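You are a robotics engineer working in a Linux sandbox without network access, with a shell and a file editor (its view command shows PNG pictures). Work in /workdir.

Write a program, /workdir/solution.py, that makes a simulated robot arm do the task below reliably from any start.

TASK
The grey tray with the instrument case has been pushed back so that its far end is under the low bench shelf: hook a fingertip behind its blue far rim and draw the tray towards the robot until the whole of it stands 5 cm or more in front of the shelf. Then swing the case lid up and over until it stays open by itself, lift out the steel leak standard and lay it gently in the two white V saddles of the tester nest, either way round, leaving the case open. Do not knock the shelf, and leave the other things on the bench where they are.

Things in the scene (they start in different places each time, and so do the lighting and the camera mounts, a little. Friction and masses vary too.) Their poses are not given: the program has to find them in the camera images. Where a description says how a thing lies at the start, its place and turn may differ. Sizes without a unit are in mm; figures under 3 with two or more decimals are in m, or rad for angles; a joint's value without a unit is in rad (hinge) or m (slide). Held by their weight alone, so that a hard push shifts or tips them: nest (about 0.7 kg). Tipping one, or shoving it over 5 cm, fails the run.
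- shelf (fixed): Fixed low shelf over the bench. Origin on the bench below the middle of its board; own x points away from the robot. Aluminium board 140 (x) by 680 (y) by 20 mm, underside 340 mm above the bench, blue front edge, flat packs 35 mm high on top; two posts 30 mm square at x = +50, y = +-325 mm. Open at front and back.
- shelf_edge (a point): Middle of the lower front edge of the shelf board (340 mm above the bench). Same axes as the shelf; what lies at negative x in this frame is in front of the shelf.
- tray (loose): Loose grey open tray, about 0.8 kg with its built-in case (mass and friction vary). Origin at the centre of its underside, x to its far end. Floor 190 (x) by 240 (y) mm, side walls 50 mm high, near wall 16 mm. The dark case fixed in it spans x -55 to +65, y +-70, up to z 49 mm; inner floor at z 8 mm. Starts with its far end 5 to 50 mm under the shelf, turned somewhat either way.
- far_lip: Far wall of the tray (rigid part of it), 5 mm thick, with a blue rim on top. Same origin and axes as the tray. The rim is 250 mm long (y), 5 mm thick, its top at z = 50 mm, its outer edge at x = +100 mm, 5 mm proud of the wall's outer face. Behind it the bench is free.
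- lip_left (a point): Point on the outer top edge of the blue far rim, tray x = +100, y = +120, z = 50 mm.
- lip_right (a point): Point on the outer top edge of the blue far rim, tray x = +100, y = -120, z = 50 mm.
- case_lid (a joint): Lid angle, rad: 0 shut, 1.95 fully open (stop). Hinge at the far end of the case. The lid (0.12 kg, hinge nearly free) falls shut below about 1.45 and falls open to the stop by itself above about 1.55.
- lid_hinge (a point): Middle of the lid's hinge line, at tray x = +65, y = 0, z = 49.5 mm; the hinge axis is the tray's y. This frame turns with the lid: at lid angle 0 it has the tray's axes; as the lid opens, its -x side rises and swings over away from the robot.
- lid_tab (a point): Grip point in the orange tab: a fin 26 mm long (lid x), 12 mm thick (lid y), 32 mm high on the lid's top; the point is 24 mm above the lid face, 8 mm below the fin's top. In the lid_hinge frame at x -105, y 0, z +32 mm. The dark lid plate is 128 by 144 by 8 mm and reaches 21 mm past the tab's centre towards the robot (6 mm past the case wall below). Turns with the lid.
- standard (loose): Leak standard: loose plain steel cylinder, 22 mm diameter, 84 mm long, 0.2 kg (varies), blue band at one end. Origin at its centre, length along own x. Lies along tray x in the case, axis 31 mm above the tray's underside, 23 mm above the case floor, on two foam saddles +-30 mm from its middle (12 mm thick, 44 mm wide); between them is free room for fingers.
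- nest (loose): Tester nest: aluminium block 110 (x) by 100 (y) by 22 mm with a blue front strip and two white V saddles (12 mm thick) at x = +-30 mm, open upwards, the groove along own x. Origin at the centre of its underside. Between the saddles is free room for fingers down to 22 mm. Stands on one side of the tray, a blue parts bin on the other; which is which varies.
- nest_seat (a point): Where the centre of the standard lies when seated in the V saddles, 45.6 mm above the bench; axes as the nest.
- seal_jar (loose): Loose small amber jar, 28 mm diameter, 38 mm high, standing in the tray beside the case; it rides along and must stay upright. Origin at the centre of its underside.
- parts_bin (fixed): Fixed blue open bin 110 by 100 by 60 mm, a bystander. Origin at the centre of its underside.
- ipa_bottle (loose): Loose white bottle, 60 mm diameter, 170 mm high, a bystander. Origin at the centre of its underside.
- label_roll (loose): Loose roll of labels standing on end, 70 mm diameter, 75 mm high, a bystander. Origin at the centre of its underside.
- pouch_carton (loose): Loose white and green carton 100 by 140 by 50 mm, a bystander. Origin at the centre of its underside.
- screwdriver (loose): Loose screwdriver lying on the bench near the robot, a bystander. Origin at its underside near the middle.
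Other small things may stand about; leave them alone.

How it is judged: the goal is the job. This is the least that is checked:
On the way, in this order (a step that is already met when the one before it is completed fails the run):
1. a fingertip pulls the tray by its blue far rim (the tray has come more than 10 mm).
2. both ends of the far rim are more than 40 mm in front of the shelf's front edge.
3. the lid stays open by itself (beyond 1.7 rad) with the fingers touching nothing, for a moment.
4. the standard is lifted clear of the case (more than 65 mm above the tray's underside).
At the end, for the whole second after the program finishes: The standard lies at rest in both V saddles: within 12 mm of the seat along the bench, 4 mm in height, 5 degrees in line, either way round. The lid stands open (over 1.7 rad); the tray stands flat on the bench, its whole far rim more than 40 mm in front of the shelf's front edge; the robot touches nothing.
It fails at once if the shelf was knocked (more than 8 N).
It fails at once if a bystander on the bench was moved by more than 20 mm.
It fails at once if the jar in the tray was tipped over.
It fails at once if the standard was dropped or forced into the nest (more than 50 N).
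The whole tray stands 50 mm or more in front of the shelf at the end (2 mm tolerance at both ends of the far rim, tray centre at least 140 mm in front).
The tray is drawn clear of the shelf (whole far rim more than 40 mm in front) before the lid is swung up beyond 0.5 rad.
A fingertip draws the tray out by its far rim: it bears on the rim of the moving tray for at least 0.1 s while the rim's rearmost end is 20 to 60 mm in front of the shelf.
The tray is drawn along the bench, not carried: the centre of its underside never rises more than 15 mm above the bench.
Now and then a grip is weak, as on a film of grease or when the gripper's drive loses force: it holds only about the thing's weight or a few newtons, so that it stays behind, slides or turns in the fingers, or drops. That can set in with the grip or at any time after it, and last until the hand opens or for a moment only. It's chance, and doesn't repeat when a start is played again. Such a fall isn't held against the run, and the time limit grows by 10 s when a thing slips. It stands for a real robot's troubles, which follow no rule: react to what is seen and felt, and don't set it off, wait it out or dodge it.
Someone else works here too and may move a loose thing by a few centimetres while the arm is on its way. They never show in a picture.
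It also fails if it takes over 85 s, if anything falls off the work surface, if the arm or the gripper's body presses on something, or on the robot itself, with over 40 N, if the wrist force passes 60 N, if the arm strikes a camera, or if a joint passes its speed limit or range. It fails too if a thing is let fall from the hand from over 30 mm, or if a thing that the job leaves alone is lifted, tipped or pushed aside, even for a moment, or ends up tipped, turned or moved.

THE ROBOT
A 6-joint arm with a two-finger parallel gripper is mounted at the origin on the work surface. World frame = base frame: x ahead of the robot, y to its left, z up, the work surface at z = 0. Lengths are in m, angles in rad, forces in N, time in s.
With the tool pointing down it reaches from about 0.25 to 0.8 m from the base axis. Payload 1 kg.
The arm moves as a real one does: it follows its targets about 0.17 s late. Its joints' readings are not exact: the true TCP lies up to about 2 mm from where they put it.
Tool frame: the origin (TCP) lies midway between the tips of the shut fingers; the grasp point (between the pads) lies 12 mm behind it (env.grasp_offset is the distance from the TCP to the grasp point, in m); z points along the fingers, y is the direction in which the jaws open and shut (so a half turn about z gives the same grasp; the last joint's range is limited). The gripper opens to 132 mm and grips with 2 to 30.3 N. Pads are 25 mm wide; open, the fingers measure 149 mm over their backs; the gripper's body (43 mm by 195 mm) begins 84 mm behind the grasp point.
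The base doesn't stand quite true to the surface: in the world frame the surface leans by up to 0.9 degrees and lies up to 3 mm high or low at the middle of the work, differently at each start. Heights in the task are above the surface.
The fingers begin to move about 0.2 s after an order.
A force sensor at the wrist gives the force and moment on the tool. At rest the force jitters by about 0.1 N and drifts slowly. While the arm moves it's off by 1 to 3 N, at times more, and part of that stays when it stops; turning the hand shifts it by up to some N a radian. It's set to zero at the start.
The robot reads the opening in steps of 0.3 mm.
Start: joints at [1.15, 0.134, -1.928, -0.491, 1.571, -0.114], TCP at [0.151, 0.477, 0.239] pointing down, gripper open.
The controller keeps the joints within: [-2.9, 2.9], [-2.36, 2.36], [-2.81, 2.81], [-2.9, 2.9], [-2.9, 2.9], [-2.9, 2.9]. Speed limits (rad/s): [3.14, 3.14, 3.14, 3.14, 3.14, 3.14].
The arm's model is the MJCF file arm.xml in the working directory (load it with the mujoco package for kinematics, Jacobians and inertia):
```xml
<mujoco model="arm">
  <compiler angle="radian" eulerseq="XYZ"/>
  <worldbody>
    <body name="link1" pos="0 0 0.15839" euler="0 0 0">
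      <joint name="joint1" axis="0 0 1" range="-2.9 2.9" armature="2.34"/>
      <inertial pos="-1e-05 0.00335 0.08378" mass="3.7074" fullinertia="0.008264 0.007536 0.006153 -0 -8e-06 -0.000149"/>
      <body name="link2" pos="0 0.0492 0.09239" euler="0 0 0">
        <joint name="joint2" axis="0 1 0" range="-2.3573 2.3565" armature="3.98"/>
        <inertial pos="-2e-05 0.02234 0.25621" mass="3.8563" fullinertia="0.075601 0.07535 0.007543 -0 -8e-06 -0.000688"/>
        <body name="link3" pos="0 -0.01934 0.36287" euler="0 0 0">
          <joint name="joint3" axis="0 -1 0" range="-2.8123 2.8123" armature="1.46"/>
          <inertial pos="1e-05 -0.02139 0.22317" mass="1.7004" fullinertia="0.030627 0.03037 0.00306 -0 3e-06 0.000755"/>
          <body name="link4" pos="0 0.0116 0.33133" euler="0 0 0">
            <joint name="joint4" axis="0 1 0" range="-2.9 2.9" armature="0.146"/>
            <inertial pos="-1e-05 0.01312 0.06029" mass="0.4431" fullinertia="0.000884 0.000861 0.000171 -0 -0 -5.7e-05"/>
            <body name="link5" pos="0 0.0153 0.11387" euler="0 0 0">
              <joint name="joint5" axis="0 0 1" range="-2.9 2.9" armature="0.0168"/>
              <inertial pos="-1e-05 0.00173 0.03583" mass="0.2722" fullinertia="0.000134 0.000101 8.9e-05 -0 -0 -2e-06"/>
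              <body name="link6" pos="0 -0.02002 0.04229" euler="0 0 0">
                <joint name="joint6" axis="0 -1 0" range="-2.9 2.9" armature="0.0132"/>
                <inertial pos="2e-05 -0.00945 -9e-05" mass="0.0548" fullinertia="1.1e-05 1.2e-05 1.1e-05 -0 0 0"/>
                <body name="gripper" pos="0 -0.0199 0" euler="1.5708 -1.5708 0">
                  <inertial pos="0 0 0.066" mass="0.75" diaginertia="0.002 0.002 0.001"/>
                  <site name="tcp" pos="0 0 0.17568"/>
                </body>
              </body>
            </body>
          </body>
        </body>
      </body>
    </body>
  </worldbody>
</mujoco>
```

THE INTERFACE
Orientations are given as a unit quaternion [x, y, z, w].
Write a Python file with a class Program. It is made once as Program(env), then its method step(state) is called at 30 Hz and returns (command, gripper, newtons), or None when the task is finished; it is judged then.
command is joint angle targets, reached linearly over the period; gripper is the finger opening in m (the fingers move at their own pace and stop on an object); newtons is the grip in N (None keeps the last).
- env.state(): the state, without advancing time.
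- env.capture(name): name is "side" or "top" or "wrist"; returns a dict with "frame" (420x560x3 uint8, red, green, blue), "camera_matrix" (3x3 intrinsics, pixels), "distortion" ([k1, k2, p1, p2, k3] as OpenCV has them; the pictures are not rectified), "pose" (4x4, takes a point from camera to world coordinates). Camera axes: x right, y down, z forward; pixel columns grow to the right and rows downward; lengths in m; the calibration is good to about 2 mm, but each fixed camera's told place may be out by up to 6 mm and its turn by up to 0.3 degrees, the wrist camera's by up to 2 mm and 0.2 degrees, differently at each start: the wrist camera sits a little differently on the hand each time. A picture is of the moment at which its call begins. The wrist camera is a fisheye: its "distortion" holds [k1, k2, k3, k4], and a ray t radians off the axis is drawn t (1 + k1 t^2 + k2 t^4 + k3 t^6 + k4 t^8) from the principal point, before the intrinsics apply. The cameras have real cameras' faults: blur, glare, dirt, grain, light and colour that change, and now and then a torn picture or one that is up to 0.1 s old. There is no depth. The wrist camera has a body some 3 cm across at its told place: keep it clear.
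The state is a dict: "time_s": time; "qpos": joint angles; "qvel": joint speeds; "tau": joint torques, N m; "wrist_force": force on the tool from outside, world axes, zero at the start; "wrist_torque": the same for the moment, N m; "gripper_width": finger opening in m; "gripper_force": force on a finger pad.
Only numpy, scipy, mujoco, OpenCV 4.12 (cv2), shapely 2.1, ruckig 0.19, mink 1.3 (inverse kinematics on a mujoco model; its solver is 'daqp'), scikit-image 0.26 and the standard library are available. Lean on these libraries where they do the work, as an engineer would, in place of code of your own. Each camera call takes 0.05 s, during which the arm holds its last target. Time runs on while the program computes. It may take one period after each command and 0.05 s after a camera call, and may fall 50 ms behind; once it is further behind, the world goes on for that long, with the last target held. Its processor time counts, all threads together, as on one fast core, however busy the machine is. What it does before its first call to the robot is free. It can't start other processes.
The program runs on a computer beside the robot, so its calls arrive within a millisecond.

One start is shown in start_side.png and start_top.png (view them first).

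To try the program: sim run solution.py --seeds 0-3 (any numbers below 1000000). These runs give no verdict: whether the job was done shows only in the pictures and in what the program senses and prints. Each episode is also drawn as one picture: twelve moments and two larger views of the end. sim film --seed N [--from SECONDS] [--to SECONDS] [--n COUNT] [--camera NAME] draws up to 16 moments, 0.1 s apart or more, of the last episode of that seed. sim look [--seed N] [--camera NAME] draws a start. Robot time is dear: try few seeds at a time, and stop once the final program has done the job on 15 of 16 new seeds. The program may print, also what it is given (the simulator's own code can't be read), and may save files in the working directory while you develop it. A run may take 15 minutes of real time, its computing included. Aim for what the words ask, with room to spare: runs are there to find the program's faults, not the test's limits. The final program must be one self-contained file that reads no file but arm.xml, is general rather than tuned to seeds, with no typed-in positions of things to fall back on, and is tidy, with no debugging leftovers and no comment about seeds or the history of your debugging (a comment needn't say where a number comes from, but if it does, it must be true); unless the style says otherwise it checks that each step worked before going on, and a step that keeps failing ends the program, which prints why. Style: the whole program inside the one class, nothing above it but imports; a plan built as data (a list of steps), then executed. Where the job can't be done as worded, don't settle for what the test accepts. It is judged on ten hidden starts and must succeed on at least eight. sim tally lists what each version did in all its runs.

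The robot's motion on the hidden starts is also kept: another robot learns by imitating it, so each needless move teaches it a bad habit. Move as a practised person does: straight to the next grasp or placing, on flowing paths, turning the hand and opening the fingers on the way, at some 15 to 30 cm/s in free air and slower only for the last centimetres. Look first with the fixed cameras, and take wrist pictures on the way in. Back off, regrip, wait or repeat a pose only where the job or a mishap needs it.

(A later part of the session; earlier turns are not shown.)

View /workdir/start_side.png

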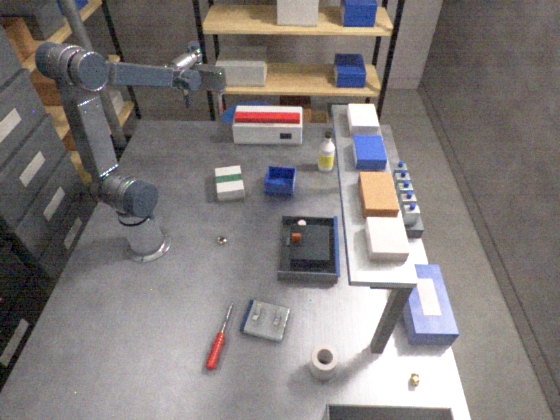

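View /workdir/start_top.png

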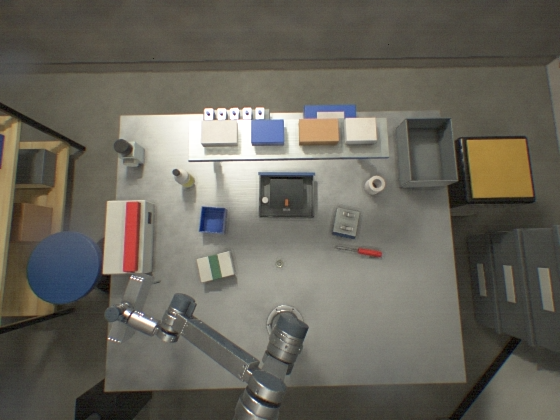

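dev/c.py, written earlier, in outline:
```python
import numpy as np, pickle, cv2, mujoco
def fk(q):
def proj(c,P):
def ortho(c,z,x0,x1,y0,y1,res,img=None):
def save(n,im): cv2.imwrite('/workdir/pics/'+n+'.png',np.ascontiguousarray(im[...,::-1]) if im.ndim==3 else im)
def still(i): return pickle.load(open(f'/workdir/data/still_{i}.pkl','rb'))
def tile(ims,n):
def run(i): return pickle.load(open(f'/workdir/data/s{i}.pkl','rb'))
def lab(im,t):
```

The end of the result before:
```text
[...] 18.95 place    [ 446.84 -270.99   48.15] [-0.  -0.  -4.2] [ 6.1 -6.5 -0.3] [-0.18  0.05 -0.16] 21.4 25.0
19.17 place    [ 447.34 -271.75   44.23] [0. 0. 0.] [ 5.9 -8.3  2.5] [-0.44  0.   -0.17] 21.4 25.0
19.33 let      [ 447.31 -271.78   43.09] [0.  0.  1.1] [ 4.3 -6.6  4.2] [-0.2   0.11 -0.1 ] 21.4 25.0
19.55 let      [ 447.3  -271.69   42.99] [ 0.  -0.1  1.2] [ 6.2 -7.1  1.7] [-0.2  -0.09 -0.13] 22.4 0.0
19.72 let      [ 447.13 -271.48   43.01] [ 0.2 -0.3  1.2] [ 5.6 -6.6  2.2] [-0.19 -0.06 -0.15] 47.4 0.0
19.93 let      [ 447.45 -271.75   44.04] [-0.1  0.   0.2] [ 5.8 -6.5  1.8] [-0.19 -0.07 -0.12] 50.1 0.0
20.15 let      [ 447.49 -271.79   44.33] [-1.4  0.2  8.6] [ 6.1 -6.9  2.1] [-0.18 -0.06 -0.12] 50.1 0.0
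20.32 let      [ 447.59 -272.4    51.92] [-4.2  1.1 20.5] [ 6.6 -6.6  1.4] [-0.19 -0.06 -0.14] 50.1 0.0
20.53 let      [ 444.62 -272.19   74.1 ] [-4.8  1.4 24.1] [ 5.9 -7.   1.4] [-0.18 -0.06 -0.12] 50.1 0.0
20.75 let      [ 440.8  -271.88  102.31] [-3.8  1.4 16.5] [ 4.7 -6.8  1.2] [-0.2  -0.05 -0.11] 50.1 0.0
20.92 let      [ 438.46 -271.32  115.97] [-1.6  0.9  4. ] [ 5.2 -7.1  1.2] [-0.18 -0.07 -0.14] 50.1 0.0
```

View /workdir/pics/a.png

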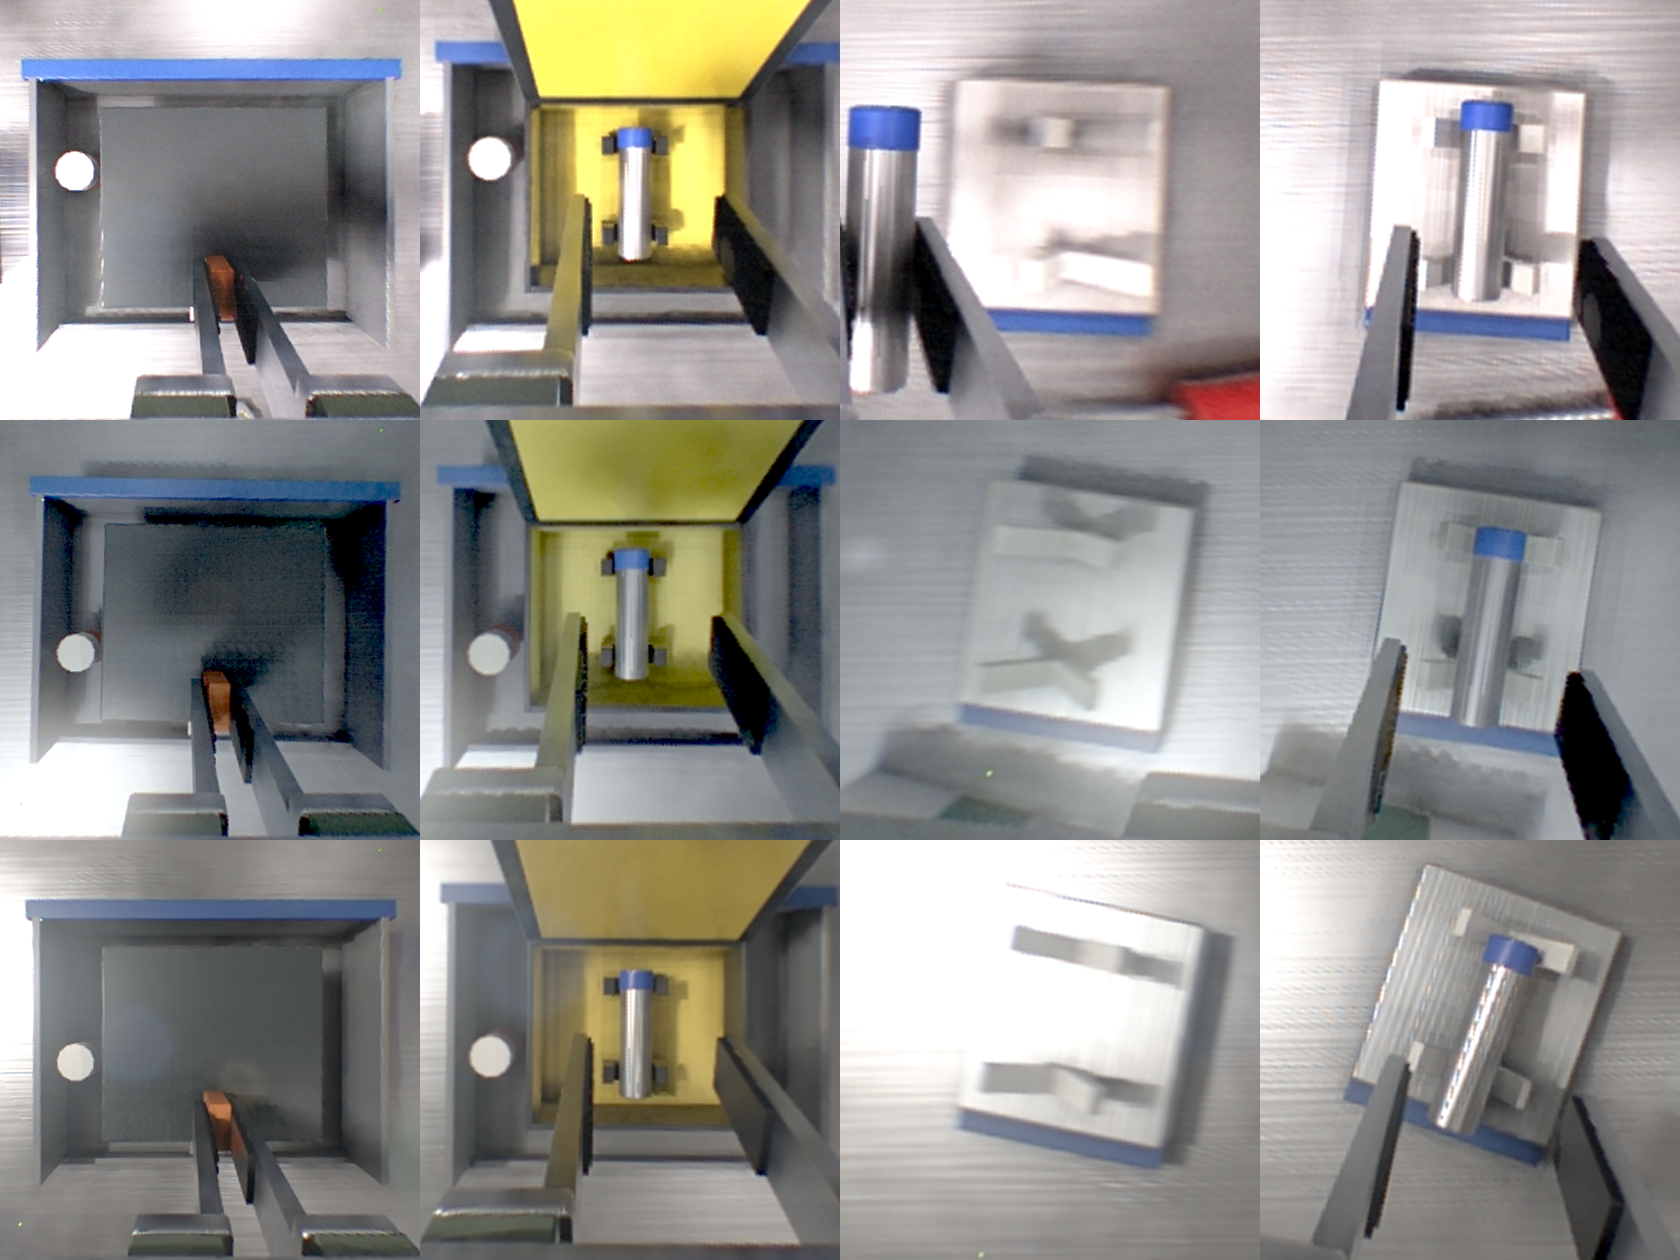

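```bash
cd /workdir; cat > solution.py <<'E'
from collections import deque
from itertools import product
from types import SimpleNamespace

import cv2
import mink
import mujoco
import numpy as np
import shapely
from scipy.spatial.transform import Rotation


class Program:
    """Draws the tray out, opens the case and lays the leak standard in the nest.

    A pose is [x, y, z, yaw, pitch]; positive pitch raises the own x axis. The hand's pose is
    that of its grasp point, and its pitch leans the fingertips away from the robot.
    Actions are generators that yield once per control period.
    """

    # Timing (s) and speeds (m/s).
    PERIOD = 1 / 30
    TICK = 1 / 120
    SMOOTHING = 0.3
    EXPOSURE = 0.05
    PICTURE_GAP = 0.25
    FAST, BRISK, STEADY, SLOW, CREEP = 0.26, 0.18, 0.12, 0.07, 0.022
    TRIES = 4

    # Hand: lean (rad), openings (m) and forces (N).
    HOOK_LEAN, LID_LEAN, CARRY_LEAN = 0.45, 0.17, 0.26
    HOOK_OPENING, TAB_OPENING, STANDARD_OPENING = 0.07, 0.045, 0.048
    TAB_GRIP, STANDARD_GRIP = 6.0, 28.0
    BUMP_FORCE, SEAT_FORCE = 10.0, 3.0

    # Sizes of the things, in their own frames.
    RIM_X, RIM_HALF_LENGTH = 0.1, 0.125
    HINGE = np.array([0.065, 0.0, 0.0495])
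    TAB_FROM_HINGE = np.array([-0.105, 0.0, 0.034])
    CRADLE = (0.005, 0.0, 0.031)
    SEAT = (0.0, 0.0, 0.0456)
    RADIUS, HALF_LENGTH, BAND = 0.011, 0.042, (0.028, 0.041)
    RIM_GOAL, RIM_ENOUGH = 0.1, 0.08    # in front of the shelf: room for the wrist camera
    LID_RELEASE = 1.68

    # Outlines on the bench as (x0, y0, x1, y1).
    OUTLINES = {
        "tray": (-0.095, -0.125, 0.1, 0.125),
        "nest": (-0.065, -0.05, 0.055, 0.05),
        "bin": (-0.058, -0.058, 0.058, 0.058),
        "carton": (-0.05, -0.07, 0.05, 0.07),
    }
    # Colour patterns from above: channel, height, window and (patch, value) pairs.
    PATTERNS = {
        "shelf": ("blue", 0.35, (-0.018, -0.37, 0.018, 0.37), [((-0.004, -0.34, 0.004, 0.34), 1)]),
        "tray": ("blue", 0.05, (-0.08, -0.15, 0.125, 0.15),
                 [((0.087, -0.125, 0.1, 0.125), 1), ((-0.049, -0.008, -0.021, 0.008), -1.5)]),
        "nest": ("blue", 0.018, (-0.085, -0.075, 0.055, 0.075), [((-0.065, -0.05, -0.055, 0.05), 1)]),
        "bin": ("blue", 0.04, (-0.08, -0.08, 0.08, 0.08), [((-0.056, -0.055, 0.056, 0.055), 1)]),
        "carton": ("green", 0.05, (-0.07, -0.07, 0.07, 0.07), [((-0.05, -0.02, 0.05, 0.02), 1)]),
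    }
    # Boxes whose edges are tracked: two corners and a tint (1 blue, -1 orange, 0 grey).
    BOXES = {
        "tray": [((0.088, -0.125, 0.045), (0.1, 0.125, 0.05), 1),
                 ((-0.053, -0.006, 0.0575), (-0.027, 0.006, 0.0895), -1),
                 ((-0.061, -0.072, 0.0495), (0.067, 0.072, 0.0575), 0)],
        "nest": [((-0.065, -0.05, 0.0), (-0.055, 0.05, 0.022), 1),
                 ((-0.055, -0.05, 0.0), (0.055, 0.05, 0.022), 0)],
    }

    def __init__(self, env):
        cv2.setNumThreads(1)
        self.env = env
        model = mujoco.MjModel.from_xml_path("arm.xml")
        self.commanded = mink.Configuration(model)
        self.measured = mink.Configuration(model)
        self.tcp_task = mink.FrameTask("tcp", "site", position_cost=1.0, orientation_cost=0.3)
        self.limits = [mink.ConfigurationLimit(model)]

    # ------------------------------------------------------------------ geometry

    @staticmethod
    def axes(pose):
        return Rotation.from_euler("ZY", [pose[3], -pose[4]]).as_matrix()

    def to_world(self, pose, points):
        return np.asarray(points) @ self.axes(pose).T + pose[:3]

    def to_local(self, pose, points):
        return (np.asarray(points) - pose[:3]) @ self.axes(pose)

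    def pose_in(self, frame, point, pitch=0.0):
        return np.r_[self.to_world(frame, point), frame[3], pitch]

    # ------------------------------------------------------------------ pictures

    def develop(self, shot, frame, blockers=()):
        """White-balances a frame and splits it into the channels that the finders use."""
        image = cv2.GaussianBlur(frame.astype(np.float32), (0, 0), 0.7)
        sample = image[::8, ::8].reshape(-1, 3)
        sample = sample[(sample.max(1) < 245) & (sample.min(1) > 8)]
        cast = np.median(sample / sample.mean(1, keepdims=True), 0) if len(sample) else np.ones(3)
        red, green, blue = (np.minimum(plane / float(gain), 255 / float(cast.max()))
                            for plane, gain in zip(cv2.split(image), cast))
        return SimpleNamespace(
            pose=np.array(shot["pose"]), matrix=np.array(shot["camera_matrix"]),
            distortion=np.array(shot["distortion"]), blockers=list(blockers),
            grey=(red + green + blue) / 3, tint=blue - red,
            blue=np.log((blue + 12) / (red + 12)),
            green=np.log((2 * green + 24) / (red + blue + 24)))

    @staticmethod
    def project(view, points):
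        """Pixels of world points, for the fisheye or the pinhole model."""
        x, y, z = np.moveaxis((points - view.pose[:3, 3]) @ view.pose[:3, :3], -1, 0)
        if len(view.distortion) == 4:
            radius = np.hypot(x, y) + 1e-9
            angle = np.arctan2(radius, z)
            scale = angle * np.polyval([*view.distortion[::-1], 1], angle ** 2) / radius
            u, v = x * scale, y * scale
        else:
            k1, k2, p1, p2, k3 = view.distortion
            x, y = x / z, y / z
            r2 = x * x + y * y
            scale = np.polyval([k3, k2, k1, 1], r2) + 2 * (p1 * y + p2 * x)
            u, v = x * scale + p2 * r2, y * scale + p1 * r2
        (fx, _, cx), (_, fy, cy) = view.matrix[:2]
        return np.stack([fx * u + cx, fy * v + cy], -1)

    @staticmethod
    def sample(channel, pixels):
        return cv2.remap(channel, pixels.astype(np.float32), None, cv2.INTER_LINEAR,
                         borderMode=cv2.BORDER_REPLICATE)

    # ------------------------------------------------------------------ edge tracking

    def box_edges(self, name, eye):
        """Rows of [point, tangent, inward direction, tint] on the edges seen from the eye."""
        rows = []
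        for low, high, tint in self.BOXES[name]:
            corners = np.array([low, high])
            centre = corners.mean(0)
            facing = np.array([eye < corners[0], eye > corners[1]])
            for axis, i, j in product(range(3), (0, 1), (0, 1)):
                a, b = (axis + 1) % 3, (axis + 2) % 3
                middle = centre.copy()
                middle[[a, b]] = corners[i, a], corners[j, b]
                on_silhouette, on_top = facing[i, a] != facing[j, b], middle[2] == high[2]
                if on_silhouette if tint else on_top:
                    length = high[axis] - low[axis]
                    count = round(30 * length ** 0.5)
                    edge = np.tile([*middle, *np.eye(3)[axis], *(centre - middle), tint], (count, 1))
                    edge[:, axis] += length * np.linspace(-0.5, 0.5, count + 2)[1:-1]
                    rows.append(edge)
        return np.vstack(rows)

    def cylinder_edges(self, eye):
        """The same rows for the standard: its flanks, its plain end and the borders of its band."""
        facing = np.arctan2(eye[2], eye[1])
        limb = np.arccos(self.RADIUS / max(np.hypot(eye[1], eye[2]), self.RADIUS))
        flank = [(x, 0) for x in np.linspace(-0.9 * self.HALF_LENGTH, 0.8 * self.BAND[0], 10)]
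        flank += [(x, 1) for x in np.linspace(*self.BAND, 6)[1:-1]]
        rings = [(-self.HALF_LENGTH, 1, 0), (self.BAND[0], 1, 1), (self.BAND[1], -1, 1)]
        rows = []
        for angle, (x, tint) in product((facing - limb, facing + limb), flank):
            y, z = self.RADIUS * np.cos(angle), self.RADIUS * np.sin(angle)
            rows.append([x, y, z, 1, 0, 0, 0, -y, -z, tint])
        for angle, (x, inward, tint) in product(facing + np.linspace(-0.8, 0.8, 6), rings):
            c, s = np.cos(angle), np.sin(angle)
            rows.append([x, self.RADIUS * c, self.RADIUS * s, 0, -s, c, inward, 0, 0, tint])
        return np.array(rows)

    def unblocked(self, eye, points, blockers):
        """Which points are in plain sight past the given (pose, low corner, high corner) boxes."""
        clear = np.ones(len(points), bool)
        for pose, low, high in blockers:
            local = self.to_local(pose, np.vstack([eye, points]))
            crossings = (np.array([low, high])[:, None] - local[0]) / (local[1:] - local[0] + 1e-12)
            enter, leave = crossings.min(0).max(1), crossings.max(0).min(1)
            clear &= (enter > leave) | (enter > 0.99) | (leave < 0)
        return clear

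    def edges(self, view, name, pose):
        """A thing's visible edge points: pixels, inward normals and their Jacobian in its frame."""
        eye, axes = view.pose[:3, 3], self.axes(pose)
        local_eye = (eye - pose[:3]) @ axes
        rows = self.box_edges(name, local_eye) if name in self.BOXES else self.cylinder_edges(local_eye)
        points = rows[:, :3] @ axes.T + pose[:3]
        pixels = self.project(view, points)
        own = [(pose, low, high) for low, high, _ in self.BOXES.get(name, ())]
        keep = self.unblocked(eye, points, view.blockers + own)
        keep &= np.all((pixels > 4) & (pixels < np.array(view.grey.shape[::-1]) - 5), 1)
        rows, points, pixels = rows[keep], points[keep], pixels[keep]
        shift = (self.project(view, points[:, None] + 1e-4 * axes.T) - pixels[:, None]) / 1e-4
        directions = np.stack([rows[:, 3:6], rows[:, 6:9], np.cross(axes[2], rows[:, :3]),
                               np.cross([0, -1, 0], rows[:, :3])], 1)
        tangent, inward, yaw, pitch = np.moveaxis(directions @ shift, 1, 0)
        normals = tangent[:, ::-1] * [1, -1] / (np.linalg.norm(tangent, axis=1, keepdims=True) + 1e-9)
        normals *= np.sign(np.sum(normals * inward, 1, keepdims=True))
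        return SimpleNamespace(pixels=pixels, normals=normals, tint=rows[:, 9:], share=keep.mean(), rows=rows,
                               jacobian=np.concatenate([shift, yaw[:, None], pitch[:, None]], 1))

    def contrast(self, view, edges, offsets, span):
        """Step in tint, or in brightness for grey edges, across each edge point at pixel offsets."""
        pixels, across = edges.pixels[:, None] + offsets, span * edges.normals[:, None]
        inner, outer = (pixels + across).astype(np.float32), (pixels - across).astype(np.float32)
        grey_in, grey_out = self.sample(view.grey, inner), self.sample(view.grey, outer)
        tint_step = self.sample(view.tint, inner) - self.sample(view.tint, outer)
        step = np.where(edges.tint == 0, np.abs(grey_in - grey_out), edges.tint * tint_step)
        return np.maximum(step, 0) / (2 + 0.02 * grey_in.mean(1, keepdims=True))

    def snap(self, view, name, pose, reach, turns):
        """The pose on a grid of shifts and turns at which the edges show best, and its score."""
        steps = np.linspace(-reach, reach, 2 * round(reach / 0.004) + 1)
        shifts = np.array(list(product(steps, steps)))
        best, best_score = pose, 0.0
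        for turn in turns:
            turned = pose + [0, 0, 0, turn, 0]
            edges = self.edges(view, name, turned)
            if edges.share < 0.25:
                continue
            contrast = self.contrast(view, edges, shifts @ edges.jacobian[:, :2], 2.5)
            scores = np.average(contrast / (contrast + 3), 0, 1 + np.abs(edges.tint[:, 0]))
            if scores.max() > best_score:
                best = self.pose_in(turned, [*shifts[scores.argmax()], 0], pose[4])
                best_score = scores.max()
        return best, best_score

    def refine(self, view, name, pose, spread):
        """Robust least-squares fit to the nearest edges; returns the pose and the share matched."""
        moved, prior = np.zeros(5), np.diag(1 / np.square(spread))
        for reach in (7, 4, 3):
            edges = self.edges(view, name, pose)
            if edges.share < 0.25:
                return pose, 0.0
            offsets = np.arange(-reach, reach + 0.1, 0.25)
            contrast = self.contrast(view, edges, offsets[:, None] * edges.normals[:, None], 1.0)
            contrast = cv2.GaussianBlur(contrast, (9, 1), 2)
            peak = np.argmax(contrast * np.exp(-0.7 * (offsets / reach) ** 2), 1)
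            strength, found = contrast[np.arange(len(peak)), peak], offsets[peak]
            jacobian = np.einsum("nij,nj->ni", edges.jacobian, edges.normals)
            change = np.zeros(5)
            for scale in np.geomspace(reach / 2, 0.7, 5):
                misfit = found - jacobian @ change
                weighted = jacobian.T * (strength ** 2 / (strength ** 2 + 4) / (1 + (misfit / scale) ** 2))
                change = np.linalg.solve(weighted @ jacobian + prior, weighted @ found - prior @ moved)
            moved += change
            pose = np.r_[self.to_world(pose, change[:3]), pose[3:] + change[3:]]
        matched = (np.abs(found - jacobian @ change) < 1.5) & (strength > 1)
        self.dbg=(edges,found - jacobian @ change,strength)
        return pose, np.average(matched, weights=1 + np.abs(edges.tint[:, 0]))

    def hand_boxes(self, hand, width, holding):
        """The fingers and the gripper's body, as boxes that block the wrist camera's sight."""
        inner, outer = width / 2 - 0.001, width / 2 + 0.012
        boxes = [(hand, (-0.015, inner, -0.014), (0.015, outer, 0.09)),
                 (hand, (-0.015, -outer, -0.014), (0.015, -inner, 0.09)),
                 (hand, (-0.2, -0.1, 0.07), (0.022, 0.1, 0.16))]
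        if holding:
            boxes.append((np.r_[hand[:4], 0], (-0.047, -0.014, -0.011), (0.047, 0.014, 0.011)))
        return boxes
E
cd dev; cat > t3.py <<'E'
import os,sys,time;os.chdir('/workdir');sys.path.insert(0,'/workdir')
from c import *
from solution import Program
P=Program(None);np.set_printoptions(precision=1)
def hand(q):
    T=fk(q);R=T[:3,:3];return np.r_[T[:3,3]-.012*R[:,2],np.arctan2(R[0,1],-R[1,1]),np.arcsin(R[2,0])]
def draw(p,v,name,pose,t='',S=330):
    e=P.edges(v,name,pose)
    if not len(e.pixels): return np.zeros((S,S,3),np.uint8)
    c=(e.pixels.max(0)+e.pixels.min(0))/2;k=S/(np.ptp(e.pixels,axis=0).max()+30)
    im=cv2.warpAffine(gam(p['frame']),np.array([[k,0,S/2-k*c[0]],[0,k,S/2-k*c[1]]]),(S,S),flags=cv2.INTER_CUBIC)
    for u in (e.pixels-c)*k+S/2: cv2.circle(im,tuple(np.round(u).astype(int).tolist()),1,(255,0,0),-1)
    return lab(im,t)
if __name__=='__main__':
 ims=[];res={}
 for s in range(3):
  for p in run(s)['pics']:
    if p['name']!='wrist':continue
    h=hand(p['st']['qpos']);ph=p['ph']
    jobs=[]
    if ph in('approach','totab'):jobs=[('tray',np.r_[p['tray'],0],0)]
    if ph=='tostd':jobs=[('standard',P.pose_in(np.r_[p['tray'],0],P.CRADLE),0)]
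    if ph in('lift','carry','place'):jobs=[('nest',np.r_[p['nest'],0],1),('held',np.r_[h[:4],0],0)]
    for name,p0,hold in jobs:
        t=time.process_time();v=P.develop(p,p['frame'],P.hand_boxes(h,p['st']['gripper_width'],hold))
        a,sc=P.snap(v,name,p0,.044,np.linspace(-.16,.16,5)) if name!='held' else (p0,0)
        b,q=P.refine(v,name,a,[.02,.02,.005,.1,.001 if name in P.BOXES else .1]);t=time.process_time()-t
        print(s,'%5.2f %-8s %-8s'%(p['st']['time_s'],ph,name),(b-p0)*1e3,'sc %.2f q %.2f sh %.2f %dms'%(sc,q,P.dbg[0].share,t*1e3))
        if q>.5:
            e,r,st=P.dbg
            for row,rr,ss,J,n in zip(e.rows,r,st,e.jacobian,e.normals):
                if ss>1.5:res.setdefault((name,int(row[9]),tuple(np.sign(row[6:9].round(5)).astype(int).tolist()) if name in P.BOXES else int(row[6])),[]).append(rr)
        ims.append(draw(p,v,name,b,'%d %.1f %.2f'%(s,p['st']['time_s'],q)))
 for k in sorted(res):print(k,len(res[k]),'%.2f %.2f'%(np.median(res[k]),np.std(res[k])))
 save('a',tile(ims[2::7][:25],5))
E
python t3.py | grep -v '^1 '
```

View /workdir/pics/a.png

```text
Traceback (most recent call last):
  File "/workdir/dev/t3.py", line 28, in <module>
    print(s,'%5.2f %-8s %-8s'%(p['st']['time_s'],ph,name),(b-p0)*1e3,'sc %.2f q %.2f sh %.2f %dms'%(sc,q,P.dbg[0].share,t*1e3))
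                                                                                                         ^^^^^
AttributeError: 'Program' object has no attribute 'dbg'
```

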